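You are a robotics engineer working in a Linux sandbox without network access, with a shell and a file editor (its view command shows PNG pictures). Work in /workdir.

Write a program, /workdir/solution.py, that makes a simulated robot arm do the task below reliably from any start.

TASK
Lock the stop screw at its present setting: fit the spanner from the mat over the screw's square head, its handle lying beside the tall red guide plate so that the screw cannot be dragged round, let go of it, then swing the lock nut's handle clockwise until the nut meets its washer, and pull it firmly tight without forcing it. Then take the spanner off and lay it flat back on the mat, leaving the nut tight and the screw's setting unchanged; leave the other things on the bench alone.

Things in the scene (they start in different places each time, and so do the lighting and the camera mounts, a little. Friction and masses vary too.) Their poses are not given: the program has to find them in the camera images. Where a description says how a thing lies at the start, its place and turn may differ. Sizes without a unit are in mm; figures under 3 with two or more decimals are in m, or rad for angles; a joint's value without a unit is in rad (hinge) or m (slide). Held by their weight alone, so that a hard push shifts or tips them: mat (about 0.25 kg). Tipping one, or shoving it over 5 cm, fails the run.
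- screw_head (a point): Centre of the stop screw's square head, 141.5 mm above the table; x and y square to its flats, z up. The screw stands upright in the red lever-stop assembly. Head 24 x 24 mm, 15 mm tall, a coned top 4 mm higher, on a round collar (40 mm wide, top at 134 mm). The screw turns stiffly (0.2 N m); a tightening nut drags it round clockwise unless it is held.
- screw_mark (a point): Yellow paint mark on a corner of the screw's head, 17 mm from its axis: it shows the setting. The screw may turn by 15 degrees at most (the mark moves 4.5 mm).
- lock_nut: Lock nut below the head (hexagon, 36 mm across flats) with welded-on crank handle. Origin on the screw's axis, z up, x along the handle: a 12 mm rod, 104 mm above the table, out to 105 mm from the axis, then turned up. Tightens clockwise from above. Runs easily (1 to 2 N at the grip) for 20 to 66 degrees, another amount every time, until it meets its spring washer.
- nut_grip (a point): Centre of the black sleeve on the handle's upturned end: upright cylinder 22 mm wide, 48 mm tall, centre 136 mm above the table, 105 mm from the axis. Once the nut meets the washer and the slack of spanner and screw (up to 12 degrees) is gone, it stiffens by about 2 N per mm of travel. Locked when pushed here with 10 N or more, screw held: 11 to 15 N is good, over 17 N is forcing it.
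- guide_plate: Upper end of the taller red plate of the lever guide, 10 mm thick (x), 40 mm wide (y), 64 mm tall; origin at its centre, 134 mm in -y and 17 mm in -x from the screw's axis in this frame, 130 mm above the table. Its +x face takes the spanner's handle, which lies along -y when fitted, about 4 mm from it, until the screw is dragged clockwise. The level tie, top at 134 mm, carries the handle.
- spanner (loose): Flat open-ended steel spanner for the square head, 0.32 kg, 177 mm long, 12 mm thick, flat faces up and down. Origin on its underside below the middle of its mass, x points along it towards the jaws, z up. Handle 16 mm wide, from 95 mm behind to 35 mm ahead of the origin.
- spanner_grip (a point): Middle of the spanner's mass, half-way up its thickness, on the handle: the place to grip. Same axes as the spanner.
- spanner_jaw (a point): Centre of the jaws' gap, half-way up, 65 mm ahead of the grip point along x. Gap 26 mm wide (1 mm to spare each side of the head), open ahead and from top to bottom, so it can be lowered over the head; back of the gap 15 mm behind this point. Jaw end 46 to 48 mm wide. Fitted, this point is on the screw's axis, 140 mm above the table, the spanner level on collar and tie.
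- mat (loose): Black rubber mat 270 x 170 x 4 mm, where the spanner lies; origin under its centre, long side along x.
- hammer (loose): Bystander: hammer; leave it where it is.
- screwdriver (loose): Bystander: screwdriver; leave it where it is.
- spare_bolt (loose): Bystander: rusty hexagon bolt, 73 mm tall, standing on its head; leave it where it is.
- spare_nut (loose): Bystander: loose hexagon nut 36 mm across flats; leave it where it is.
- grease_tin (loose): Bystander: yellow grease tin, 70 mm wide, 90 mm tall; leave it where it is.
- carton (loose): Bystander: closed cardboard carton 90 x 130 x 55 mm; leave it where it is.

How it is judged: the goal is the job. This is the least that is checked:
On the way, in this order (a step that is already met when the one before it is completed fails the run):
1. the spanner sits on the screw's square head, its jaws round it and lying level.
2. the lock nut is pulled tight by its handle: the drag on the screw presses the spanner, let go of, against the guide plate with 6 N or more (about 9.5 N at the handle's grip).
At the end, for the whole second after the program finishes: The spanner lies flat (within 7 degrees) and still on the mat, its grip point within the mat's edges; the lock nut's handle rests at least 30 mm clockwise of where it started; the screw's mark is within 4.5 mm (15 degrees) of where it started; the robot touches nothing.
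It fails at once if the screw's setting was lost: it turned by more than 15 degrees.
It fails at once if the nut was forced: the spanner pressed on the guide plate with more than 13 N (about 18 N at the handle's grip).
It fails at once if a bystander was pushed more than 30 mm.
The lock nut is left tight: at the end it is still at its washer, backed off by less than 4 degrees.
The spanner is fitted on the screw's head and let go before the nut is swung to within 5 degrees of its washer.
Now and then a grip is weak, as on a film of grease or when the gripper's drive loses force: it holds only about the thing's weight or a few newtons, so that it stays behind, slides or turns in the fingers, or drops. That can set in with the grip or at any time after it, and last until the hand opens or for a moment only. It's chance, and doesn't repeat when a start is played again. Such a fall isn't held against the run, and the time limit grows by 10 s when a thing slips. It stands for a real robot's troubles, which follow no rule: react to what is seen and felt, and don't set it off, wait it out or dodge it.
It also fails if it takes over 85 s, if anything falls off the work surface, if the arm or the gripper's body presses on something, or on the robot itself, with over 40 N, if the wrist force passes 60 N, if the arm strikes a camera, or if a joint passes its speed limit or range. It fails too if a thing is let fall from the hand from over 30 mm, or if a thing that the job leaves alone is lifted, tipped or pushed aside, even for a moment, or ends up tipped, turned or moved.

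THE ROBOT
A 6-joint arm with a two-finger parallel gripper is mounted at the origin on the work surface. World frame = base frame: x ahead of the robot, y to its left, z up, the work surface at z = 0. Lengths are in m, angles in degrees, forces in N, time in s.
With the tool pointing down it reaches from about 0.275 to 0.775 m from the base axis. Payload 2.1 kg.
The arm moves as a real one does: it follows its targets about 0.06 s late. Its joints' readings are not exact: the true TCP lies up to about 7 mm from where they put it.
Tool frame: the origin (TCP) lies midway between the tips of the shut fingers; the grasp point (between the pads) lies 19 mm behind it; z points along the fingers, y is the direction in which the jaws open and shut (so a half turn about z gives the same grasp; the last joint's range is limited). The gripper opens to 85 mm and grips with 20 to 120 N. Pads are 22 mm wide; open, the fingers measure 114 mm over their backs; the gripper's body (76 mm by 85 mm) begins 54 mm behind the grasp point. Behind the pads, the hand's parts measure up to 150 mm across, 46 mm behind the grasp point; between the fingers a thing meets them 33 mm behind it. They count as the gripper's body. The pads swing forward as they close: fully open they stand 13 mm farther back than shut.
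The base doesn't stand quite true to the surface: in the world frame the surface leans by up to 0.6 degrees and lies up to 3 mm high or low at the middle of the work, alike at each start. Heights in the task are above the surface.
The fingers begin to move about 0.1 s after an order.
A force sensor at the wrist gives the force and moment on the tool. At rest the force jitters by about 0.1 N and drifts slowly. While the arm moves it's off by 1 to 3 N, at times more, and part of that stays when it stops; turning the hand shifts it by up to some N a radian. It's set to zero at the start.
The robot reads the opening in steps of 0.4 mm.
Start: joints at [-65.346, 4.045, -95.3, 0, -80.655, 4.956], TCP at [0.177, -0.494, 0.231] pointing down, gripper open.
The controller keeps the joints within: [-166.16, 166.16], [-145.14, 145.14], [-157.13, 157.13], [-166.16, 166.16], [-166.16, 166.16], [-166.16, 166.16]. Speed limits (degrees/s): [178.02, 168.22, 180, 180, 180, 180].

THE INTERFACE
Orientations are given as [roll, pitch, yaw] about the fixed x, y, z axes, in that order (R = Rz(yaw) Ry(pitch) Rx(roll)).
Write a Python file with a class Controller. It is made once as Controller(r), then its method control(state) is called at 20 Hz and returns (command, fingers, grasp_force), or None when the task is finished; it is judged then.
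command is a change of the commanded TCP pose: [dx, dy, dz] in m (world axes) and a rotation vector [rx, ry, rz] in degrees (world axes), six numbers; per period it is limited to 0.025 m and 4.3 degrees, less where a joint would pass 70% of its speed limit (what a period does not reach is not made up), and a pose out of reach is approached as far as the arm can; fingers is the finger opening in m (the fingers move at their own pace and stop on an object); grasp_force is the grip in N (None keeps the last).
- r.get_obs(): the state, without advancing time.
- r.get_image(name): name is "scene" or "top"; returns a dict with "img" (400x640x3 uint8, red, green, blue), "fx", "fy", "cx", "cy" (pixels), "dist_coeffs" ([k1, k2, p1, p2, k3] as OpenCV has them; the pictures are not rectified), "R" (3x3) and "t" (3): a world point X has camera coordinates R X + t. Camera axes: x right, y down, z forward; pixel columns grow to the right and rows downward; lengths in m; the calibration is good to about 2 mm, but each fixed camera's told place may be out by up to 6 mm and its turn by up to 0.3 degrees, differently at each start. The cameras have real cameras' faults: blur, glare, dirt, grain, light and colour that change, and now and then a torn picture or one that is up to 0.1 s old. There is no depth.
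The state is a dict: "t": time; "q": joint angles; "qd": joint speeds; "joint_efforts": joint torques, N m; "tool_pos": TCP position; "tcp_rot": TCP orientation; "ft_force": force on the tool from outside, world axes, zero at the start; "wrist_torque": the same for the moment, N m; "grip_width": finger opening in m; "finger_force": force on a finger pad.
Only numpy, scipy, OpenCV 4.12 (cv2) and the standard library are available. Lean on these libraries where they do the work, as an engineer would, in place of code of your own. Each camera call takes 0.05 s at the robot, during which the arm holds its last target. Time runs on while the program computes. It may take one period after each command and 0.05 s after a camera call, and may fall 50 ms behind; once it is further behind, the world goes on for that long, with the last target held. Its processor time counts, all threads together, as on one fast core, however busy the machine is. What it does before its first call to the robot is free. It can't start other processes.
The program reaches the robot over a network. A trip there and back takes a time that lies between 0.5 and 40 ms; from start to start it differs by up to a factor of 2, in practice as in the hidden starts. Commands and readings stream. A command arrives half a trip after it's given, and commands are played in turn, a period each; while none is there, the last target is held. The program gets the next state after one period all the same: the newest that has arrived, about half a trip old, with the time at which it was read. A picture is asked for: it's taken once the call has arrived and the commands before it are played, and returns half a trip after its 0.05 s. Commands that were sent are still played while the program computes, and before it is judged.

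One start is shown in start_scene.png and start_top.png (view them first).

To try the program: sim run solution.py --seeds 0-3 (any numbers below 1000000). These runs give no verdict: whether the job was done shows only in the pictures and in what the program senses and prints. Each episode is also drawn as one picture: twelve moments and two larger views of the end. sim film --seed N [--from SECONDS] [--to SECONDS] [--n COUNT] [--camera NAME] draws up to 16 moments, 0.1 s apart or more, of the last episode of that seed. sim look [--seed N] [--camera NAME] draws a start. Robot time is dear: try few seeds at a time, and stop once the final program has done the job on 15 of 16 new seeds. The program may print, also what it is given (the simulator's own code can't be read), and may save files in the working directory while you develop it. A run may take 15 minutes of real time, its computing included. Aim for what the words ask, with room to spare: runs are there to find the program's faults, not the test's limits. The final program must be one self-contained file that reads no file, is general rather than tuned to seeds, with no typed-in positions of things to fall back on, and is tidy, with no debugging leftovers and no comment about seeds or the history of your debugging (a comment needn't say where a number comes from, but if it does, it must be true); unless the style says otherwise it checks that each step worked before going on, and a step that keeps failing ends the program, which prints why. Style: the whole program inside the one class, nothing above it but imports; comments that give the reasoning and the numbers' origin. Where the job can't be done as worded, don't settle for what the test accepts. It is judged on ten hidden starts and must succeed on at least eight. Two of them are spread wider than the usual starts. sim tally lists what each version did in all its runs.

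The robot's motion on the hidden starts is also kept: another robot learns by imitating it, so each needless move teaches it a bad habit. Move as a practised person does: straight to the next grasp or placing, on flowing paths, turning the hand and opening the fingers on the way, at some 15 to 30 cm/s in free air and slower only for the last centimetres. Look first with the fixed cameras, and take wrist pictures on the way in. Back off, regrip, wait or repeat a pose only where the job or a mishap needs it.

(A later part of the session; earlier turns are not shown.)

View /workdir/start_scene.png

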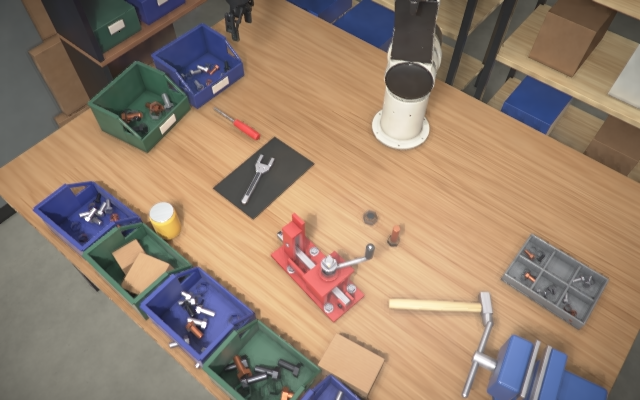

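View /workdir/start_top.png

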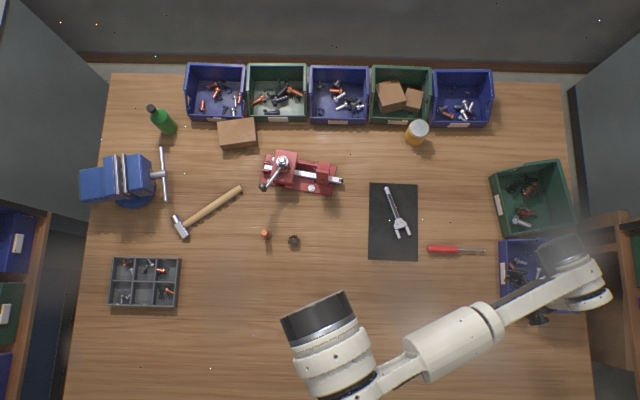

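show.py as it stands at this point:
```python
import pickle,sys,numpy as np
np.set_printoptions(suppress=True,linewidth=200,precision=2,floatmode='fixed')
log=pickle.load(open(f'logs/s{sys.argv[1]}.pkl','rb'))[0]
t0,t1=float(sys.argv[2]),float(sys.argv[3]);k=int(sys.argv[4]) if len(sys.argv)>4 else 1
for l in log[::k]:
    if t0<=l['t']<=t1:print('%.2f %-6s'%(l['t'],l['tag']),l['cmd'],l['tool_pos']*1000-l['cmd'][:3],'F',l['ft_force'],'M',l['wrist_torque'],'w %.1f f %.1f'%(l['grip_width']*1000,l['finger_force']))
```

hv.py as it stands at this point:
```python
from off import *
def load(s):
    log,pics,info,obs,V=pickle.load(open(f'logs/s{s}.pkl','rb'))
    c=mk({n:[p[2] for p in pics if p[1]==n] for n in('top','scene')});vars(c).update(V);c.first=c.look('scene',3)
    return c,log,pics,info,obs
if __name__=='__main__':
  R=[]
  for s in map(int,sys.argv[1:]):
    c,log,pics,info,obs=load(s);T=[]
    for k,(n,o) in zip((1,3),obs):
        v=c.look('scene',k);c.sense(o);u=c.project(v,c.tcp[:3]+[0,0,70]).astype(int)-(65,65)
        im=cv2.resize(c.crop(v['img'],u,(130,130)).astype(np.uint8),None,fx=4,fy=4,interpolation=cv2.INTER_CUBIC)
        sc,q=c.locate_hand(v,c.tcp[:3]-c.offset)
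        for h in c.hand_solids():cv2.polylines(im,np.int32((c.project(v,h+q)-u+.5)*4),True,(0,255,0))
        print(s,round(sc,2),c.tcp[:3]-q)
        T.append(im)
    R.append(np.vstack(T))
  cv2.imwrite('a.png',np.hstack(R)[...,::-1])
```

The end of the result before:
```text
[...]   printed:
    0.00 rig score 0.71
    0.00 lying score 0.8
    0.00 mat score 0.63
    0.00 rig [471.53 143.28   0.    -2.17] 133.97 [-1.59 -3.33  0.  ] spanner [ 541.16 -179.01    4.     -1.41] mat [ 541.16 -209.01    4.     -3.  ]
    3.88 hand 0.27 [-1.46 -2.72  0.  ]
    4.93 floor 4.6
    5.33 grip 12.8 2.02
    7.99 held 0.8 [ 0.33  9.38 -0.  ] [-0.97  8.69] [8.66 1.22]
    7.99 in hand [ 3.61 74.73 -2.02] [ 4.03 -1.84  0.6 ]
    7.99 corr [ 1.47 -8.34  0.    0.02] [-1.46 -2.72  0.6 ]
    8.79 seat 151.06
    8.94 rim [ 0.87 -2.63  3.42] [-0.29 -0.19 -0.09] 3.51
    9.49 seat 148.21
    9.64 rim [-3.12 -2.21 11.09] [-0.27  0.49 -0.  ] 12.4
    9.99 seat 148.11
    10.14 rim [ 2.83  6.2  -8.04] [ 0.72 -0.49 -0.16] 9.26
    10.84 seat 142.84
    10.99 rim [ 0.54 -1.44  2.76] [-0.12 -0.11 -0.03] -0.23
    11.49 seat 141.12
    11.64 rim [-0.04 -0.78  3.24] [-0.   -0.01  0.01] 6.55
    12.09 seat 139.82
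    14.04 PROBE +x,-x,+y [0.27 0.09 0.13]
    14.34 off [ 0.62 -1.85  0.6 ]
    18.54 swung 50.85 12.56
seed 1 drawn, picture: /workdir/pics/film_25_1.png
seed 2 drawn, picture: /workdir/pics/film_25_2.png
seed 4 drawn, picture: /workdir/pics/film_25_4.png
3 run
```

```bash
cd /workdir; python3 show.py 1 15.8 22.6; python3 show.py 2 4.4 7.0 2; python3 show.py 4 8.4 12.2; sed -i 's/for h in c.hand_solids():cv2.polylines(im,np.int32((c.project(v,h+q)/for h in c.hand_solids(q):cv2.polylines(im,np.int32((c.project(v,h)/' hv.py; python3 hv.py 1 2 4
```

View /workdir/a.png

```text
15.81 tighten [426.01 270.39 142.46 -52.84] [-1.96 -2.57  0.31] F [ 1.07  0.24 -0.14] M [-0.24  0.09  0.02] w 41.9 f 0.6
15.86 tighten [428.37 272.12 142.46 -54.44] [-2.03 -2.51  0.28] F [ 0.43 -0.18  0.28] M [-0.23  0.08  0.03] w 41.9 f 0.6
15.91 tighten [430.78 273.80 142.46 -56.04] [-2.11 -2.40  0.27] F [ 0.73 -0.25  0.03] M [-0.26  0.10  0.05] w 41.9 f 0.6
15.96 tighten [433.23 275.40 142.46 -57.64] [-2.24 -2.22  0.24] F [ 0.52 -0.53  0.56] M [-0.25  0.09  0.03] w 41.9 f 0.6
16.01 tighten [435.73 276.94 142.46 -59.24] [-2.40 -1.97  0.26] F [ 0.55 -0.94  0.16] M [-0.25  0.10  0.03] w 41.9 f 0.6
16.06 tighten [438.27 278.40 142.46 -60.84] [-2.53 -1.80  0.23] F [ 0.04 -1.13 -0.54] M [-0.24  0.11  0.02] w 41.9 f 0.6
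16.11 tighten [440.85 279.79 142.46 -62.44] [-2.60 -1.67  0.23] F [-0.45 -1.23 -0.28] M [-0.24  0.10  0.03] w 41.9 f 0.6
16.16 tighten [443.47 281.11 142.46 -64.04] [-2.79 -1.67  0.18] F [-0.54 -0.45  0.47] M [-0.29  0.20  0.04] w 41.9 f 0.8
16.21 tighten [446.12 282.36 142.46 -65.64] [-2.85 -1.62  0.14] F [-1.17 -1.60 -0.17] M [-0.40  0.23  0.04] w 41.9 f 1.1
16.26 tighten [448.81 283.53 142.46 -67.24] [-2.90 -1.55  0.13] F [-0.60 -1.57  0.10] M [-0.38  0.19  0.03] w 41.9 f 1.0
16.31 tighten [451.53 284.63 142.46 -68.84] [-2.93 -1.50  0.13] F [-1.29 -1.87  0.15] M [-0.49  0.34  0.01] w 41.9 f 1.4
16.36 tighten [452.75 285.09 142.46 -69.55] [-1.66 -0.97  0.05] F [-1.54 -1.16  0.74] M [-0.27  0.32  0.03] w 41.9 f 1.1
16.41 tighten [455.51 286.08 142.46 -71.15] [-2.52 -1.20 -0.12] F [-2.60 -1.33  0.99] M [-0.27  0.54  0.00] w 41.9 f 1.5
16.46 tighten [456.72 286.48 142.46 -71.85] [-1.97 -1.07 -0.08] F [-3.67 -2.96  0.59] M [-0.57  0.69  0.02] w 41.9 f 2.3
16.51 tighten [457.78 286.83 142.46 -72.46] [-1.57 -0.97 -0.20] F [-5.80 -2.70  1.41] M [-0.46  1.05 -0.03] w 41.9 f 3.0
16.56 tighten [458.69 287.11 142.46 -72.97] [-1.58 -0.93 -0.35] F [-6.39 -2.98  1.50] M [-0.52  1.19 -0.01] w 41.9 f 3.4
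16.61 tighten [459.51 287.35 142.46 -73.44] [-1.69 -0.99 -0.36] F [-6.74 -3.75  1.69] M [-0.66  1.26  0.00] w 41.9 f 3.7
16.66 tighten [460.28 287.58 142.46 -73.88] [-1.80 -1.07 -0.32] F [-7.34 -4.48  1.50] M [-0.77  1.31  0.01] w 41.9 f 3.9
16.71 tighten [461.00 287.79 142.46 -74.29] [-1.87 -1.14 -0.29] F [-7.95 -4.72  1.34] M [-0.82  1.42  0.00] w 41.9 f 4.3
16.76 tighten [461.65 287.97 142.46 -74.65] [-1.90 -1.15 -0.27] F [-8.60 -4.77  1.63] M [-0.85  1.54  0.01] w 41.9 f 4.6
16.81 tighten [462.24 288.13 142.46 -74.99] [-1.94 -1.18 -0.30] F [-9.17 -4.78  1.69] M [-0.88  1.66  0.01] w 41.9 f 4.8
16.86 tighten [462.77 288.27 142.46 -75.29] [-1.97 -1.19 -0.36] F [-9.43 -5.09  1.56] M [-0.92  1.74  0.01] w 41.9 f 5.1
16.91 tighten [463.25 288.39 142.46 -75.56] [-2.04 -1.20 -0.39] F [-9.98 -5.39  1.80] M [-0.94  1.84  0.01] w 41.9 f 5.3
16.96 tighten [463.68 288.50 142.46 -75.80] [-2.06 -1.21 -0.44] F [-10.34  -5.50   2.18] M [-0.98  1.91  0.01] w 41.9 f 5.5
17.01 tighten [464.07 288.60 142.46 -76.02] [-2.08 -1.22 -0.45] F [-10.72  -5.59   2.04] M [-0.98  1.95  0.01] w 41.9 f 5.6
17.06 tighten [464.43 288.69 142.46 -76.22] [-2.13 -1.22 -0.47] F [-11.07  -5.72   2.09] M [-1.02  1.98  0.02] w 41.9 f 5.7
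17.11 tighten [464.77 288.77 142.46 -76.42] [-2.15 -1.24 -0.48] F [-11.35  -5.78   2.10] M [-1.03  2.02  0.01] w 41.9 f 5.9
17.16 tighten [465.08 288.85 142.46 -76.59] [-2.18 -1.27 -0.48] F [-11.58  -5.72   2.18] M [-1.05  2.11  0.02] w 41.9 f 6.1
17.21 tighten [465.35 288.91 142.46 -76.74] [-2.20 -1.28 -0.51] F [-12.12  -5.75   2.09] M [-1.08  2.18  0.01] w 41.9 f 6.2
17.26 tighten.wait [465.58 288.96 142.46 -76.87] [-2.19 -1.27 -0.52] F [-12.18  -6.05   2.15] M [-1.04  2.17  0.01] w 41.9 f 6.3
17.31 tighten.wait [465.58 288.96 142.46 -76.87] [-2.03 -1.22 -0.56] F [-12.17  -5.87   2.19] M [-1.05  2.23  0.02] w 41.9 f 6.4
17.36 tighten.wait [465.58 288.96 142.46 -76.87] [-1.96 -1.19 -0.59] F [-12.19  -5.84   2.48] M [-1.04  2.23 -0.00] w 41.9 f 6.3
17.41 tighten.wait [465.58 288.96 142.46 -76.87] [-1.97 -1.18 -0.58] F [-12.30  -5.81   2.24] M [-1.02  2.23  0.02] w 41.9 f 6.3
17.46 tighten.wait [465.58 288.96 142.46 -76.87] [-1.95 -1.20 -0.58] F [-12.19  -5.86   2.41] M [-1.04  2.21  0.01] w 41.9 f 6.3
17.51 tighten.wait [465.58 288.96 142.46 -76.87] [-1.96 -1.19 -0.58] F [-12.22  -5.80   2.24] M [-1.04  2.22  0.02] w 41.9 f 6.3
17.56 tighten [465.58 288.96 142.46 -76.87] [-1.97 -1.19 -0.59] F [-12.29  -5.87   2.36] M [-1.04  2.21  0.03] w 41.9 f 6.3
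17.61 tighten [464.33 288.66 142.46 -76.17] [-0.73 -0.88 -0.56] F [-12.47  -5.03   2.71] M [-0.93  2.25 -0.02] w 41.9 f 6.4
17.66 tighten [463.09 288.35 142.46 -75.47] [-0.01 -0.67 -0.61] F [-10.95  -2.53   3.30] M [-0.45  1.98 -0.04] w 41.9 f 5.3
17.71 tighten [461.85 288.02 142.46 -74.77] [ 0.41 -0.48 -0.58] F [-8.52 -1.39  2.91] M [-0.30  1.62 -0.07] w 41.9 f 4.3
17.76 tighten [460.61 287.68 142.46 -74.07] [ 0.67 -0.34 -0.40] F [-6.57 -2.26  2.24] M [-0.44  1.18 -0.03] w 41.9 f 3.3
17.81 tighten [459.38 287.32 142.46 -73.37] [ 0.88 -0.24 -0.21] F [-4.71 -2.51  1.40] M [-0.45  0.86 -0.01] w 41.9 f 2.5
17.86 tighten [458.16 286.94 142.46 -72.67] [ 1.13 -0.15 -0.07] F [-2.76 -2.04  1.20] M [-0.39  0.60 -0.01] w 41.9 f 1.8
17.91 tighten [456.93 286.55 142.46 -71.97] [1.42 0.00 0.02] F [-2.04 -1.29  0.74] M [-0.25  0.42  0.01] w 41.9 f 1.2
17.96 tighten [455.72 286.15 142.46 -71.27] [1.66 0.13 0.11] F [-0.90 -0.66  0.35] M [-0.14  0.19  0.01] w 41.9 f 0.6
18.01 tighten [454.50 285.73 142.46 -70.57] [1.82 0.29 0.20] F [ 0.04  0.03 -0.18] M [ 0.00 -0.00  0.00] w 41.9 f 0.0
18.06 tighten [453.30 285.29 142.46 -69.87] [1.80 0.39 0.27] F [ 0.42  0.37 -0.04] M [0.01 0.01 0.00] w 41.9 f 0.0
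18.11 tighten [452.09 284.85 142.46 -69.17] [1.66 0.39 0.28] F [ 0.53  0.22 -0.09] M [ 0.01 -0.03  0.01] w 41.9 f 0.0
18.16 take_off.move [450.90 284.38 142.46 -68.47] [1.56 0.39 0.28] F [ 0.36  0.06 -0.04] M [ 0.01 -0.01 -0.01] w 41.9 f 0.0
18.21 take_off.move [450.91 284.35 144.33 -68.47] [ 0.39  0.03 -1.43] F [ 0.11  0.07 -0.63] M [-0.01  0.01  0.00] w 41.9 f 0.0
18.26 take_off.move [450.98 284.12 148.07 -68.48] [-0.28 -0.01 -3.89] F [ 0.56  0.29 -0.42] M [0.01 0.01 0.00] w 41.9 f 0.0
18.31 take_off.move [451.24 283.30 153.63 -68.53] [-1.10  0.34 -6.56] F [ 0.31  0.35 -1.38] M [-0.01 -0.00  0.01] w 41.9 f 0.0
18.36 take_off.move [451.90 281.22 160.78 -68.65] [-1.73  1.84 -8.64] F [ 0.13  0.48 -0.88] M [0.01 0.01 0.02] w 41.9 f 0.0
18.41 take_off.move [453.25 276.94 168.94 -68.90] [-2.37  4.50 -9.67] F [ 0.63  0.50 -0.78] M [ 0.07 -0.00  0.01] w 41.9 f 0.0
18.46 take_off.move [455.55 269.66 177.04 -69.31] [-3.17  8.17 -9.25] F [-0.21  1.14 -0.11] M [0.07 0.02 0.01] w 41.9 f 0.0
18.51 take_off.move [458.84 259.23 183.95 -69.91] [-4.01 12.20 -7.45] F [-0.62  1.68  0.56] M [0.09 0.04 0.00] w 41.9 f 0.0
18.56 take_off.move [462.72 246.95 188.85 -70.62] [-4.43 14.88 -4.61] F [-0.69  0.87  0.96] M [0.06 0.02 0.02] w 41.9 f 0.0
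18.61 take_off.move [466.76 234.15 191.89 -71.36] [-4.08 15.70 -1.53] F [-0.06  1.07  1.11] M [0.04 0.02 0.01] w 41.9 f 0.0
18.66 take_off.move [470.88 221.13 193.62 -72.10] [-3.46 15.60  0.89] F [ 0.01 -0.16  0.48] M [-0.00 -0.01 -0.01] w 41.9 f 0.0
18.71 take_off.move [475.01 208.03 194.37 -72.86] [-3.20 15.16  2.25] F [ 0.03 -1.14  0.54] M [ 0.00 -0.00 -0.01] w 41.9 f 0.0
18.76 take_off.move [479.16 194.91 194.36 -73.61] [-3.17 14.72  2.92] F [-0.25  0.07  1.05] M [ 0.00  0.01 -0.01] w 41.9 f 0.0
18.81 take_off.move [483.30 181.81 193.53 -74.37] [-3.27 14.37  3.53] F [-0.17 -0.19  0.38] M [-0.01  0.00 -0.00] w 41.9 f 0.0
18.86 take_off.move [487.40 168.81 191.60 -75.11] [-3.53 13.99  4.53] F [-0.63  0.08  0.94] M [-0.02  0.00  0.00] w 41.9 f 0.0
18.91 take_off.move [491.42 156.09 188.23 -75.84] [-3.35 13.68  6.09] F [-0.17 -0.77  0.15] M [-0.02 -0.01 -0.01] w 41.9 f 0.0
18.96 take_off.move [495.17 144.21 183.00 -76.53] [-2.84 12.83  8.52] F [-0.42 -0.34  0.40] M [-0.02  0.01 -0.01] w 41.9 f 0.0
19.01 take_off.move [498.19 134.65 176.25 -77.08] [-1.83 10.40 10.76] F [-0.59 -0.89  0.65] M [-0.06 -0.01 -0.00] w 41.9 f 0.0
19.06 take_off.move [500.39 127.67 168.50 -77.48] [-0.71  7.07 12.13] F [-0.66 -1.58  0.19] M [-0.08 -0.02 -0.01] w 41.9 f 0.0
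19.11 take_off.move [501.82 123.15 160.56 -77.74] [ 0.17  3.81 12.23] F [-0.40 -1.53 -0.27] M [-0.08 -0.02 -0.02] w 41.9 f 0.0
19.16 take_off.move [502.64 120.56 153.24 -77.89] [ 0.65  1.31 11.12] F [-1.02 -2.10 -0.46] M [-0.07 -0.03 -0.01] w 41.9 f 0.0
19.21 take_off.move [503.06 119.24 147.03 -77.96] [ 0.77 -0.17  9.26] F [-0.59 -1.50 -0.19] M [-0.06 -0.01 -0.01] w 41.9 f 0.0
19.26 take_off.move [503.24 118.66 142.15 -78.00] [ 0.56 -0.65  6.99] F [-0.10 -1.35 -0.74] M [-0.03 -0.00  0.00] w 41.9 f 0.0
19.31 take_off.move [503.30 118.46 138.68 -78.01] [ 0.25 -0.59  4.77] F [-0.30 -0.84 -0.72] M [-0.03  0.01 -0.01] w 41.9 f 0.0
19.36 take_off.move [503.32 118.42 136.60 -78.01] [ 0.04 -0.49  2.83] F [-0.53 -0.53 -0.81] M [-0.01 -0.01 -0.02] w 41.9 f 0.0
19.41 take_off.wait [503.32 118.41 135.94 -78.01] [-0.05 -0.28  1.17] F [-0.46 -0.68 -0.60] M [-0.01 -0.01  0.01] w 41.9 f 0.0
19.51 take_off.wait [503.32 118.41 135.94 -78.01] [0.06 0.05 0.37] F [-0.55 -0.47 -0.07] M [-0.01 -0.00 -0.00] w 41.9 f 0.0
19.56 take_off.wait [503.32 118.41 135.94 -78.01] [0.09 0.08 0.37] F [-0.59 -0.61 -0.05] M [-0.01  0.01 -0.01] w 41.9 f 0.0
19.61 take_off [503.32 118.41 135.94 -78.01] [0.09 0.09 0.35] F [-0.60 -0.56 -0.01] M [ 0.01 -0.02 -0.01] w 36.1 f 0.0
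19.66 take_off [503.32 118.41 135.94 -78.01] [0.11 0.09 0.36] F [-0.66 -0.62  0.03] M [-0.00  0.00 -0.01] w 28.7 f 0.0
19.71 take_off [503.32 118.41 135.94 -78.01] [0.13 0.09 0.37] F [-0.63 -0.58  0.08] M [ 0.00  0.01 -0.00] w 24.1 f 0.0
19.76 take_off [503.32 118.41 135.94 -78.01] [0.13 0.09 0.36] F [-0.58 -0.53  0.00] M [-0.01 -0.00 -0.01] w 22.9 f 0.0
19.81 take_off [503.32 118.41 135.94 -78.01] [0.14 0.11 0.38] F [-0.58 -0.70  0.08] M [-0.00  0.00 -0.01] w 22.1 f 0.0
19.86 take_off [503.32 118.41 135.94 -78.01] [0.17 0.11 0.44] F [-0.57 -0.56  0.06] M [ 0.00  0.00 -0.01] w 21.0 f 0.0
19.91 take_off [503.32 118.41 135.94 -78.01] [0.17 0.12 0.44] F [-0.60 -0.64 -0.01] M [ 0.00  0.00 -0.03] w 20.2 f 0.0
19.96 take_off [503.32 118.41 135.94 -78.01] [0.18 0.13 0.44] F [-0.65 -0.57  0.07] M [ 0.01  0.00 -0.00] w 19.0 f 0.0
20.01 take_off [503.32 118.41 135.94 -78.01] [0.14 0.12 0.44] F [-2.28 -0.99  1.21] M [-0.10  0.31 -0.04] w 18.2 f 0.9
20.06 take_off [503.32 118.41 135.94 -78.01] [-0.20  0.06  0.34] F [-4.16 -0.90  2.16] M [-0.11  0.65 -0.04] w 17.1 f 1.7
20.11 take_off [503.32 118.41 135.94 -78.01] [-0.40 -0.04  0.27] F [-5.01 -0.74  2.55] M [-0.07  0.84 -0.04] w 15.9 f 2.1
20.16 take_off [503.32 118.41 135.94 -78.01] [-0.42 -0.04  0.32] F [-5.91 -0.80  4.07] M [-0.09  1.00 -0.06] w 15.5 f 18.5
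20.21 take_off.wait [503.32 118.41 135.94 -78.01] [-0.43 -0.05  0.33] F [-5.05 -0.78  2.42] M [-0.06  0.86 -0.05] w 15.5 f 19.6
20.26 take_off.wait [503.32 118.41 135.94 -78.01] [-0.42 -0.03  0.34] F [-5.12 -0.57  2.52] M [-0.02  0.85 -0.05] w 15.5 f 19.6
20.31 take_off.wait [503.32 118.41 135.94 -78.01] [-0.40 -0.04  0.35] F [-5.47 -0.49  2.94] M [ 0.00  0.92 -0.05] w 15.5 f 19.7
20.36 take_off.wait [503.32 118.41 135.94 -78.01] [-0.40 -0.04  0.34] F [-6.07 -0.41  3.29] M [ 0.01  1.03 -0.04] w 15.5 f 19.7
20.41 take_off.wait [503.32 118.41 135.94 -78.01] [-0.40 -0.04  0.35] F [-5.94 -0.34  3.53] M [ 0.03  1.03 -0.05] w 15.5 f 19.7
20.46 take_off.wait [503.32 118.41 135.94 -78.01] [-0.41 -0.04  0.33] F [-5.98 -0.28  3.56] M [ 0.01  1.04 -0.04] w 15.5 f 19.8
20.51 take_off.wait [503.32 118.41 135.94 -78.01] [-0.34 -0.03  0.46] F [-5.64 -0.50  5.48] M [-0.03  1.03 -0.03] w 14.4 f 52.0
20.56 take_off.wait [503.32 118.41 135.94 -78.01] [-0.33 -0.02  0.47] F [-5.80 -0.74  3.65] M [-0.04  0.99 -0.02] w 14.4 f 51.7
20.61 take_off.wait [503.32 118.41 135.94 -78.01] [-0.35 -0.03  0.47] F [-5.76 -0.61  3.74] M [-0.05  0.97 -0.03] w 14.4 f 51.7
20.66 take_off.wait [503.32 118.41 135.94 -78.01] [-0.34 -0.03  0.47] F [-5.73 -0.72  3.75] M [-0.04  0.98 -0.02] w 14.4 f 51.7
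20.71 take_off [503.32 118.41 135.94 -78.01] [-0.33 -0.03  0.48] F [-5.64 -0.62  3.67] M [-0.04  0.99 -0.02] w 14.4 f 51.7
20.76 take_off [503.32 118.41 136.94 -78.01] [-0.33 -0.03 -0.52] F [-5.58 -0.63  3.04] M [-0.05  0.96 -0.01] w 14.4 f 51.6
20.81 take_off [503.32 118.41 137.94 -78.01] [-0.33 -0.03 -1.42] F [-3.46 -0.17 -3.80] M [ 0.04  0.56 -0.01] w 14.4 f 50.8
20.86 take_off [503.32 118.41 138.94 -78.01] [-0.49 -0.06 -2.05] F [-1.60  0.75 -6.28] M [ 0.18  0.15 -0.07] w 14.4 f 50.5
20.91 take_off [503.32 118.41 139.94 -78.01] [-0.64 -0.02 -2.28] F [-1.84  1.79 -8.94] M [ 0.26  0.09 -0.14] w 14.4 f 50.2
20.96 take_off [503.32 118.41 140.94 -78.01] [-0.75  0.02 -2.29] F [ -2.01   3.06 -11.57] M [ 0.25  0.13 -0.18] w 14.4 f 50.0
21.01 take_off [503.32 118.41 141.94 -78.01] [-0.83  0.11 -2.21] F [ -2.14   4.82 -11.01] M [ 0.53  0.20 -0.19] w 14.4 f 49.8
21.06 take_off [503.32 118.41 142.94 -78.01] [-0.76  0.24 -2.00] F [-3.71  5.32 -9.88] M [ 0.74  0.46 -0.08] w 14.4 f 49.7
21.11 take_off [503.32 118.41 143.94 -78.01] [-0.71  0.28 -1.87] F [ -3.72   5.21 -10.67] M [ 0.64  0.49 -0.06] w 14.4 f 49.5
21.16 take_off [503.32 118.41 144.94 -78.01] [-0.71  0.31 -1.85] F [ -3.46   5.14 -11.16] M [ 0.65  0.46 -0.09] w 14.4 f 49.4
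21.21 take_off [503.32 118.41 145.94 -78.01] [-0.58  0.11 -1.60] F [-3.28  0.10 -4.02] M [ 0.04  0.46 -0.06] w 14.4 f 48.5
21.26 take_off [503.32 118.41 146.94 -78.01] [-0.35 -0.08 -1.15] F [-3.47 -0.86 -2.78] M [-0.10  0.54 -0.02] w 14.7 f 31.6
21.31 take_off [503.32 118.41 147.94 -78.01] [-0.25 -0.02 -0.97] F [-4.56  3.00 -6.82] M [ 0.53  0.68 -0.00] w 14.0 f 52.2
21.36 take_off [503.32 118.41 148.94 -78.01] [-0.32 -0.01 -1.11] F [-4.47  4.34 -8.38] M [0.69 0.66 0.00] w 14.0 f 52.0
21.41 take_off [503.32 118.41 149.94 -78.01] [-0.38  0.00 -1.30] F [-4.15  4.54 -9.21] M [ 0.70  0.61 -0.03] w 14.0 f 51.9
21.46 take_off [503.32 118.41 150.94 -78.01] [-0.45 -0.01 -1.47] F [-4.00  4.71 -9.93] M [ 0.60  0.53 -0.04] w 14.0 f 51.8
21.51 take_off [503.32 118.41 151.94 -78.01] [-0.47 -0.04 -1.59] F [ -3.66   3.91 -10.83] M [ 0.42  0.43 -0.05] w 14.0 f 51.7
21.56 take_off [503.32 118.41 152.94 -78.01] [-0.47  0.04 -1.62] F [ -3.64   5.00 -10.46] M [ 0.67  0.48 -0.07] w 14.0 f 51.4
21.61 take_off [503.32 118.41 153.94 -78.01] [-0.53  0.03 -1.64] F [-4.62  4.89 -9.70] M [ 0.70  0.60 -0.06] w 14.0 f 51.3
21.66 take_off [503.32 118.41 154.94 -78.01] [-0.46  0.08 -1.61] F [ -3.76   5.90 -10.08] M [ 0.72  0.55 -0.02] w 14.0 f 51.1
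21.71 take_off [503.32 118.41 155.94 -78.01] [-0.52  0.07 -1.61] F [-3.90  5.74 -9.72] M [ 0.77  0.49 -0.09] w 14.0 f 50.9
21.76 take_off [503.32 118.41 156.94 -78.01] [-0.48  0.04 -1.60] F [-4.03  4.00 -9.85] M [ 0.46  0.57 -0.00] w 14.0 f 50.7
21.81 take_off [503.32 118.41 157.94 -78.01] [-0.48  0.05 -1.60] F [ -3.45   4.77 -10.13] M [ 0.64  0.50 -0.07] w 14.0 f 50.5
21.86 take_off [503.32 118.41 158.94 -78.01] [-0.51  0.04 -1.60] F [-3.72  3.33 -9.76] M [ 0.36  0.48 -0.02] w 14.0 f 50.3
21.91 take_off [503.32 118.41 159.94 -78.01] [-0.46  0.06 -1.61] F [ -3.65   4.19 -10.44] M [ 0.55  0.45 -0.06] w 14.0 f 50.1
21.96 take_off [503.32 118.41 160.94 -78.01] [-0.52  0.02 -1.60] F [ -3.57   3.02 -10.00] M [ 0.29  0.50 -0.02] w 14.0 f 49.9
22.01 take_off [503.32 118.41 161.94 -78.01] [-0.43  0.07 -1.58] F [-3.19  4.81 -9.96] M [ 0.66  0.44 -0.01] w 14.0 f 49.8
22.06 take_off [503.32 118.41 162.94 -78.01] [-0.49  0.04 -1.54] F [-3.28  2.45 -9.81] M [0.20 0.48 0.01] w 14.0 f 49.6
22.11 take_off [503.32 118.41 163.94 -78.01] [-0.40  0.08 -1.50] F [-2.88  3.86 -9.65] M [ 0.54  0.40 -0.02] w 14.0 f 49.4
22.16 take_off [503.32 118.41 164.94 -78.01] [-0.42  0.02 -1.39] F [-3.37  2.39 -9.53] M [0.17 0.49 0.01] w 14.0 f 49.2
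22.21 take_off [503.32 118.41 165.94 -78.01] [-0.33 -0.14 -1.25] F [-3.22  1.37 -9.47] M [-0.02  0.49  0.03] w 14.0 f 49.2
22.26 take_off [503.32 118.41 166.94 -78.01] [-0.23 -0.28 -1.12] F [-2.83  0.33 -8.92] M [-0.25  0.47  0.04] w 14.0 f 49.2
22.31 take_off [503.32 118.41 167.94 -78.01] [-0.09 -0.43 -0.97] F [-2.68 -1.14 -8.01] M [-0.46  0.40  0.05] w 14.0 f 49.3
22.36 take_off [503.32 118.41 168.94 -78.01] [ 0.11 -0.48 -0.73] F [-2.60 -1.59 -4.93] M [-0.34  0.38  0.09] w 14.0 f 49.7
22.41 lay_down.carry.move [503.32 118.41 169.94 -78.01] [ 0.76 -0.27 -0.29] F [-0.41 -0.45 -3.24] M [ 0.01 -0.03 -0.01] w 14.0 f 50.1
22.46 lay_down.carry.move [503.32 118.36 171.81 -78.00] [ 0.93 -0.15 -0.74] F [-0.18 -0.53 -3.24] M [-0.01 -0.02 -0.00] w 14.0 f 50.1
22.51 lay_down.carry.move [503.35 117.82 175.49 -77.88] [ 0.58  0.23 -2.79] F [-0.60 -0.59 -3.71] M [-0.00 -0.00 -0.00] w 14.0 f 50.0
22.56 lay_down.carry.move [503.45 115.71 180.41 -77.40] [ 0.04  1.73 -4.82] F [-0.28  0.30 -3.95] M [ 0.01  0.03 -0.00] w 14.0 f 50.0
4.48 pick.move [ 450.37 -310.23    5.79  -37.27] [-0.52  0.11 -3.03] F [-0.11  1.48  0.20] M [-0.02  0.00 -0.01] w 49.3 f 0.0
4.58 pick   [ 450.37 -310.23    5.88  -37.27] [-0.23 -0.16 -0.08] F [-2.84 -2.13  3.44] M [-0.87  0.71 -0.02] w 34.1 f 3.2
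4.68 pick   [ 450.37 -310.23    5.88  -37.27] [-0.21 -0.34  0.23] F [-3.08 -3.01  3.03] M [-0.72  0.56 -0.02] w 19.4 f 2.1
4.78 fit_span.carry.move [ 450.37 -310.23    7.76  -37.27] [-0.18 -0.31 -1.21] F [-1.22  0.05 -0.01] M [-0.27  0.28 -0.05] w 12.8 f 97.9
4.88 fit_span.carry.move [ 450.38 -310.18   17.13  -37.24] [-1.41  0.63 -7.70] F [ 0.37  1.07 -4.60] M [0.00 0.06 0.02] w 12.8 f 97.9
4.98 fit_span.carry.move [ 450.47 -309.88   34.00  -37.11] [ -1.85   0.57 -11.91] F [-0.12  0.80 -5.72] M [ 0.00  0.02 -0.01] w 12.8 f 91.6
5.08 fit_span.carry.move [ 450.77 -308.93   58.31  -36.68] [ -1.29  -0.37 -14.73] F [ 0.45  0.97 -4.63] M [-0.01  0.00 -0.02] w 13.6 f 48.8
5.18 fit_span.carry.move [ 451.42 -306.84   86.03  -35.75] [ -0.90  -1.41 -14.79] F [ 0.16  0.55 -0.99] M [-0.02  0.01  0.00] w 1.2 f 0.0
5.28 fit_span.carry.move [ 452.52 -303.32  113.25  -34.18] [ -0.53  -2.63 -13.11] F [0.34 1.10 0.03] M [-0.02 -0.01 -0.02] w 0.0 f 0.0
5.38 fit_span.carry.move [ 454.26 -297.72  139.23  -31.67] [ -0.86  -3.93 -12.02] F [-0.05  1.75 -0.55] M [-0.01  0.00 -0.02] w 0.0 f 0.0
5.48 fit_span.carry.move [ 456.92 -289.17  162.26  -27.85] [ -1.39  -5.74 -10.12] F [-0.46  1.59  0.03] M [-0.04  0.00 -0.01] w 0.0 f 0.0
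5.58 fit_span.carry.move [ 460.69 -277.07  178.87  -22.45] [-1.78 -7.89 -5.92] F [-1.10  2.22  1.19] M [-0.04  0.01 -0.01] w 0.0 f 0.0
5.68 fit_span.carry.move [ 465.23 -262.49  186.01  -15.93] [-1.80 -9.11 -0.17] F [0.40 1.54 0.19] M [-0.01  0.04 -0.01] w 0.0 f 0.0
5.78 fit_span.carry.move [ 469.95 -247.32  186.38   -9.15] [-1.16 -9.22  3.40] F [0.01 1.86 0.93] M [-0.04 -0.01 -0.03] w 0.0 f 0.0
5.88 fit_span.carry.move [ 474.67 -232.15  186.38   -2.37] [-1.74 -8.67  2.33] F [ 0.22  1.01 -0.01] M [-0.01  0.01 -0.01] w 0.0 f 0.0
5.98 fit_span.carry.move [ 479.39 -216.98  186.38    4.41] [-2.03 -8.49  1.88] F [-0.24  2.49 -0.21] M [-0.02 -0.00  0.00] w 0.0 f 0.0
6.08 fit_span.carry.move [ 484.11 -201.81  186.38   11.19] [-2.10 -8.45  1.95] F [-1.46  2.31  0.30] M [-0.02  0.01 -0.01] w 0.0 f 0.0
6.18 fit_span.carry.move [ 488.83 -186.64  186.38   17.98] [-2.11 -8.43  1.97] F [-1.00  3.33  0.07] M [-0.03 -0.02 -0.00] w 0.0 f 0.0
6.28 fit_span.carry.move [ 493.55 -171.47  186.38   24.76] [-2.10 -8.41  1.97] F [-1.16  2.43 -0.15] M [-0.03 -0.00 -0.01] w 0.0 f 0.0
6.38 fit_span.carry.move [ 498.28 -156.30  186.38   31.54] [-2.10 -8.39  1.97] F [-1.58  3.15 -0.72] M [-0.04 -0.02 -0.01] w 0.0 f 0.0
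6.48 fit_span.carry.move [ 503.00 -141.13  186.38   38.32] [-2.13 -8.38  1.97] F [-1.07  3.65  0.56] M [-0.03 -0.03  0.02] w 0.0 f 0.0
6.58 fit_span.carry.move [ 507.72 -125.96  186.27   45.10] [-2.51 -8.29  2.04] F [-1.28  2.60 -0.48] M [-0.03 -0.02  0.00] w 0.0 f 0.0
6.68 fit_span.carry.move [ 512.44 -110.80  185.79   51.88] [-2.60 -8.29  2.41] F [-2.22  3.24 -0.88] M [-0.04 -0.03 -0.00] w 0.0 f 0.0
6.78 fit_span.carry.move [516.83 -96.69 184.78  58.18] [-2.27 -7.36  2.74] F [-1.69  3.47 -0.33] M [ 0.00 -0.02  0.03] w 0.0 f 0.0
6.88 fit_span.carry.move [520.22 -85.81 183.27  63.05] [-1.64 -5.26  2.94] F [-1.95  3.02  0.86] M [ 0.00 -0.04  0.02] w 0.0 f 0.0
6.98 fit_span.carry.move [522.60 -78.16 181.24  66.47] [-1.09 -3.39  3.16] F [-2.21  2.89  0.46] M [ 0.00 -0.03  0.03] w 0.0 f 0.0
8.44 fit_span.touch [468.12  66.94 157.22  88.33] [ 0.28 -0.79  0.77] F [8.80 2.73 0.98] M [ 0.15 -0.51  0.02] w 10.5 f 98.7
8.49 fit_span.touch [468.12  66.94 156.52  88.33] [ 0.55 -0.58  1.27] F [9.08 2.35 1.17] M [ 0.10 -0.57 -0.02] w 10.5 f 98.8
8.54 fit_span.touch [468.12  66.94 155.82  88.33] [ 0.58 -0.45  1.51] F [9.01 2.04 1.42] M [ 0.07 -0.58 -0.03] w 10.5 f 98.9
8.59 fit_span.touch [468.12  66.94 155.12  88.33] [ 0.54 -0.37  1.56] F [9.29 1.31 1.71] M [ 0.01 -0.63 -0.05] w 10.5 f 98.9
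8.64 fit_span.touch [468.12  66.94 154.42  88.33] [ 0.48 -0.30  1.51] F [9.75 1.10 2.16] M [ 0.04 -0.70 -0.07] w 10.5 f 98.9
8.69 fit_span.touch [468.12  66.94 153.72  88.33] [ 0.47 -0.26  1.46] F [9.95 1.19 2.73] M [ 0.02 -0.69 -0.08] w 10.5 f 98.8
8.74 fit_span.touch [468.12  66.94 153.02  88.33] [ 0.42 -0.27  1.41] F [9.65 0.29 3.38] M [-0.10 -0.71 -0.09] w 10.5 f 98.8
8.79 fit_span [468.12  66.94 152.32  88.33] [ 0.38 -0.31  1.36] F [ 9.63 -0.06  4.26] M [-0.13 -0.71 -0.09] w 10.5 f 98.7
8.84 fit_span [468.12  66.94 152.32  88.33] [ 0.34 -0.34  0.70] F [ 9.71 -0.23  4.39] M [-0.15 -0.74 -0.11] w 10.5 f 98.5
8.89 fit_span [468.12  66.94 152.32  88.33] [ 0.26 -0.36  0.39] F [ 9.76 -0.28  4.62] M [-0.16 -0.75 -0.10] w 10.5 f 98.3
8.94 fit_span [468.12  66.94 152.32  88.33] [ 0.25 -0.34  0.37] F [ 9.79 -0.54  4.65] M [-0.20 -0.73 -0.10] w 10.5 f 98.2
8.99 fit_span [468.12  66.94 154.32  88.33] [ 0.22 -0.33 -1.64] F [10.34 -0.62  4.61] M [-0.22 -0.83 -0.12] w 10.5 f 98.2
9.04 fit_span.wait [469.22  66.90 154.32  88.33] [-1.05 -0.31 -1.19] F [10.24  0.90  3.76] M [ 0.06 -0.88 -0.11] w 10.5 f 98.2
9.09 fit_span.wait [469.22  66.90 154.32  88.33] [-0.59 -0.21 -0.32] F [ 9.09 -0.09  3.70] M [-0.19 -0.58 -0.05] w 10.5 f 98.3
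9.14 fit_span.touch [469.22  66.90 154.32  88.33] [-0.13 -0.10  0.05] F [9.07 0.16 3.64] M [-0.11 -0.52 -0.02] w 10.5 f 98.5
9.19 fit_span.touch [469.22  66.90 153.62  88.33] [-0.11 -0.08  0.69] F [9.15 0.49 3.36] M [-0.06 -0.60 -0.05] w 10.5 f 98.6
9.24 fit_span.touch [469.22  66.90 152.92  88.33] [-0.08 -0.07  1.25] F [ 8.50 -0.03  3.80] M [-0.18 -0.43 -0.01] w 10.5 f 98.7
9.29 fit_span.touch [469.22  66.90 152.22  88.33] [ 0.04 -0.06  1.52] F [ 8.06 -0.70  4.51] M [-0.28 -0.36  0.01] w 10.5 f 98.7
9.34 fit_span.touch [469.22  66.90 151.52  88.33] [ 0.12 -0.06  1.52] F [ 8.11 -1.97  5.31] M [-0.45 -0.40 -0.01] w 10.5 f 98.7
9.39 fit_span.touch [469.22  66.90 150.82  88.33] [ 0.10 -0.07  1.43] F [ 8.10 -2.35  5.74] M [-0.49 -0.40 -0.02] w 10.5 f 98.5
9.44 fit_span.touch [469.22  66.90 150.12  88.33] [ 0.05 -0.11  1.36] F [ 8.13 -2.34  6.17] M [-0.51 -0.41 -0.02] w 10.5 f 98.3
9.49 fit_span [469.22  66.90 149.42  88.33] [ 0.08 -0.14  1.41] F [ 7.84 -2.55  8.06] M [-0.52 -0.39 -0.02] w 10.5 f 98.4
9.54 fit_span [469.22  66.90 149.42  88.33] [ 0.11 -0.16  1.17] F [ 5.59 -1.97 15.80] M [-0.39  0.01 -0.01] w 10.5 f 99.3
9.59 fit_span [469.22  66.90 149.42  88.33] [ 0.12 -0.16  1.14] F [ 5.47 -2.22 14.52] M [-0.42  0.02 -0.03] w 10.5 f 99.5
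9.64 fit_span [469.22  66.90 149.42  88.33] [ 0.13 -0.15  1.14] F [ 5.50 -2.23 14.49] M [-0.41  0.04 -0.02] w 10.5 f 99.5
9.69 fit_span [469.22  66.90 151.42  88.33] [ 0.12 -0.16 -0.86] F [ 6.06 -2.16 13.96] M [-0.40 -0.04 -0.04] w 10.5 f 99.4
9.74 fit_span.wait [470.32  66.85 151.42  88.33] [-1.02 -0.14 -0.58] F [ 7.82 -1.95  5.75] M [-0.38 -0.39 -0.03] w 10.5 f 98.2
9.79 fit_span.wait [470.32  66.85 151.42  88.33] [-0.64 -0.17 -0.08] F [ 6.85 -2.44  5.98] M [-0.49 -0.17  0.07] w 10.5 f 98.2
9.84 fit_span.touch [470.32  66.85 151.42  88.33] [-0.36 -0.21 -0.01] F [ 6.71 -2.01  6.01] M [-0.41 -0.13  0.09] w 10.5 f 98.2
9.89 fit_span.touch [470.32  66.85 150.72  88.33] [-0.39 -0.23  0.53] F [ 7.11 -1.87  5.99] M [-0.38 -0.26  0.05] w 10.5 f 98.2
9.94 fit_span.touch [470.32  66.85 150.02  88.33] [-0.37 -0.23  1.07] F [ 6.22 -2.26  6.24] M [-0.45 -0.07  0.11] w 10.5 f 98.2
9.99 fit_span [470.32  66.85 149.32  88.33] [-0.27 -0.22  1.41] F [ 4.57 -2.71 12.64] M [-0.52  0.26  0.06] w 10.5 f 98.9
10.04 fit_span [470.32  66.85 149.32  88.33] [0.11 0.06 0.99] F [ 8.49  3.86 -2.46] M [ 0.27 -0.44 -0.03] w 10.5 f 98.2
10.09 fit_span [470.32  66.85 149.32  88.33] [0.23 0.19 0.26] F [10.28  3.96 -1.80] M [ 0.25 -0.78 -0.10] w 10.5 f 99.1
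10.14 fit_span [470.32  66.85 149.32  88.33] [-0.01  0.16 -0.14] F [10.41  4.31 -1.66] M [ 0.35 -0.76 -0.10] w 10.5 f 99.4
10.19 fit_span [470.32  66.85 151.32  88.33] [-0.05  0.15 -2.18] F [10.88  4.51 -1.56] M [ 0.39 -0.84 -0.10] w 10.5 f 99.5
10.24 fit_span.wait [469.22  66.90 151.32  88.33] [ 0.63  0.08 -1.78] F [11.91  6.10 -2.37] M [ 0.60 -1.01 -0.18] w 10.5 f 99.7
10.29 fit_span.wait [469.22  66.90 151.32  88.33] [ 0.42  0.06 -0.93] F [11.45  5.35 -2.85] M [ 0.48 -1.01 -0.17] w 10.5 f 99.6
10.34 fit_span.touch [469.22  66.90 151.32  88.33] [ 0.35  0.07 -0.24] F [11.57  5.08 -3.18] M [ 0.41 -0.98 -0.19] w 10.5 f 99.5
10.39 fit_span.touch [469.22  66.90 150.62  88.33] [0.36 0.06 0.75] F [11.76  5.10 -2.88] M [ 0.39 -0.99 -0.18] w 10.5 f 99.4
10.44 fit_span.touch [469.22  66.90 149.92  88.33] [0.24 0.05 1.25] F [12.16  6.11 -2.81] M [ 0.61 -1.14 -0.21] w 10.5 f 99.4
10.49 fit_span.touch [469.22  66.90 149.22  88.33] [0.22 0.01 1.50] F [11.96  3.97 -2.18] M [ 0.26 -1.09 -0.23] w 10.5 f 99.6
10.54 fit_span.touch [469.22  66.90 148.52  88.33] [ 0.14 -0.02  1.53] F [11.68  3.03 -1.60] M [ 0.11 -1.05 -0.22] w 10.5 f 99.8
10.59 fit_span.touch [469.22  66.90 147.82  88.33] [ 0.11 -0.05  1.46] F [11.63  2.96 -1.39] M [ 0.12 -1.06 -0.21] w 10.5 f 99.9
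10.64 fit_span.touch [469.22  66.90 147.12  88.33] [ 0.11 -0.09  1.39] F [11.64  2.91 -0.87] M [ 0.16 -1.04 -0.20] w 10.5 f 99.8
10.69 fit_span.touch [469.22  66.90 146.42  88.33] [ 0.13 -0.10  1.31] F [11.65  2.90 -0.54] M [ 0.16 -1.04 -0.22] w 10.5 f 99.8
10.74 fit_span.touch [469.22  66.90 145.72  88.33] [ 0.13 -0.10  1.23] F [11.66  2.88 -0.58] M [ 0.22 -1.04 -0.20] w 10.5 f 99.9
10.79 fit_span.touch [469.22  66.90 145.02  88.33] [ 0.14 -0.11  1.19] F [11.83  3.09 -0.52] M [ 0.24 -1.06 -0.21] w 10.5 f 99.9
10.84 fit_span [469.22  66.90 144.32  88.33] [ 0.14 -0.11  1.14] F [11.89  3.10 -0.31] M [ 0.24 -1.07 -0.21] w 10.5 f 99.9
10.89 fit_span [469.22  66.90 144.32  88.33] [ 0.13 -0.12  0.47] F [12.12  3.35 -0.20] M [ 0.25 -1.13 -0.23] w 10.5 f 99.9
10.94 fit_span [469.22  66.90 144.32  88.33] [ 0.08 -0.14  0.18] F [12.43  3.61 -0.11] M [ 0.31 -1.16 -0.23] w 10.5 f 99.9
10.99 fit_span [469.22  66.90 144.32  88.33] [ 0.08 -0.15  0.15] F [12.31  3.64  0.13] M [ 0.30 -1.14 -0.22] w 10.5 f 99.9
11.04 fit_span [469.22  66.90 146.32  88.33] [ 0.08 -0.15 -1.83] F [12.68  3.78 -0.18] M [ 0.34 -1.24 -0.26] w 10.5 f 99.9
11.09 fit_span.wait [468.12  66.94 146.32  88.33] [ 0.92 -0.23 -1.40] F [14.55  5.11 -0.86] M [ 0.55 -1.55 -0.30] w 10.5 f 100.0
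11.14 fit_span.wait [468.12  66.94 146.32  88.33] [ 0.79 -0.18 -0.62] F [14.41  4.25 -1.57] M [ 0.32 -1.51 -0.29] w 10.5 f 100.0
11.19 fit_span.touch [468.12  66.94 146.32  88.33] [ 0.73 -0.14 -0.11] F [14.21  4.04 -1.94] M [ 0.28 -1.50 -0.29] w 10.5 f 100.2
11.24 fit_span.touch [468.12  66.94 145.62  88.33] [ 0.71 -0.15  0.69] F [14.48  4.31 -1.50] M [ 0.30 -1.60 -0.29] w 10.5 f 100.2
11.29 fit_span.touch [468.12  66.94 144.92  88.33] [ 0.72 -0.13  1.25] F [14.53  4.16 -0.94] M [ 0.29 -1.60 -0.31] w 10.5 f 100.3
11.34 fit_span.touch [468.12  66.94 144.22  88.33] [ 0.74 -0.18  1.49] F [14.06  3.79 -0.26] M [ 0.26 -1.57 -0.29] w 10.5 f 100.4
11.39 fit_span.touch [468.12  66.94 143.52  88.33] [ 0.73 -0.22  1.57] F [14.03  3.55  0.17] M [ 0.23 -1.53 -0.29] w 10.5 f 100.2
11.44 fit_span.touch [468.12  66.94 142.82  88.33] [ 0.73 -0.25  1.58] F [14.08  3.30  0.84] M [ 0.22 -1.52 -0.29] w 10.5 f 100.3
11.49 fit_span [468.12  66.94 142.12  88.33] [ 0.75 -0.28  1.62] F [14.26  2.94  1.10] M [ 0.21 -1.51 -0.30] w 10.5 f 100.4
11.54 fit_span [468.12  66.94 142.12  88.33] [ 0.74 -0.30  0.99] F [14.16  3.22  1.90] M [ 0.24 -1.55 -0.28] w 10.5 f 100.3
11.59 fit_span [468.12  66.94 142.12  88.33] [ 0.74 -0.28  0.75] F [14.30  3.43  1.52] M [ 0.28 -1.57 -0.30] w 10.5 f 100.2
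11.64 fit_span [468.12  66.94 142.12  88.33] [ 0.73 -0.28  0.72] F [14.35  3.36  1.47] M [ 0.31 -1.56 -0.28] w 10.5 f 100.2
11.69 fit_span [468.12  66.94 144.12  88.33] [ 0.73 -0.28 -1.27] F [14.69  3.45  1.17] M [ 0.32 -1.63 -0.30] w 10.5 f 100.2
11.74 fit_span.wait [469.22  66.90 144.12  88.33] [-0.39 -0.23 -0.92] F [15.49  3.93 -1.73] M [ 0.34 -1.77 -0.28] w 10.5 f 99.9
11.79 fit_span.wait [469.22  66.90 144.12  88.33] [-0.24 -0.21 -0.23] F [12.59  2.58 -0.46] M [ 0.07 -1.19 -0.22] w 10.5 f 99.9
11.84 fit_span.touch [469.22  66.90 144.12  88.33] [-0.05 -0.21 -0.07] F [12.31  1.95 -0.49] M [-0.03 -1.09 -0.23] w 10.5 f 99.9
11.89 fit_span.touch [469.22  66.90 143.42  88.33] [-0.06 -0.22  0.52] F [12.85  2.12 -0.28] M [-0.01 -1.26 -0.27] w 10.5 f 100.1
11.94 fit_span.touch [469.22  66.90 142.72  88.33] [-0.04 -0.21  1.08] F [12.18  1.94 -0.06] M [-0.02 -1.10 -0.22] w 10.5 f 100.1
11.99 fit_span.touch [469.22  66.90 142.02  88.33] [ 0.10 -0.18  1.39] F [11.90  1.45  0.13] M [-0.09 -1.03 -0.22] w 10.5 f 100.0
12.04 fit_span.touch [469.22  66.90 141.32  88.33] [ 0.17 -0.17  1.39] F [11.86  1.07  0.45] M [-0.12 -1.01 -0.22] w 10.5 f 100.0
12.09 fit_span.probe [469.22  66.90 140.62  88.33] [ 0.21 -0.19  1.82] F [ 8.33  2.54 19.42] M [ 0.11 -0.37 -0.22] w 10.5 f 102.7
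12.14 fit_span.probe.wait [469.22  66.90 144.12  88.33] [ 0.22 -0.19 -1.68] F [ 9.19  1.85 12.84] M [ 0.04 -0.49 -0.23] w 10.5 f 102.6
12.19 fit_span.probe.wait [469.22  66.90 144.12  88.33] [ 0.07 -0.17 -1.15] F [12.95  5.14 -1.00] M [ 0.57 -1.24 -0.24] w 10.5 f 100.6
1 0.34 [-9.39 -9.18  0.46]
1 0.39 [-8.2  -5.51  0.46]
2 0.35 [-1.71 -9.17  0.38]
2 0.33 [ -5.51 -13.1    0.38]
4 0.27 [-1.52 -2.35  0.6 ]
4 0.29 [ 5.44 -1.08  0.6 ]
```

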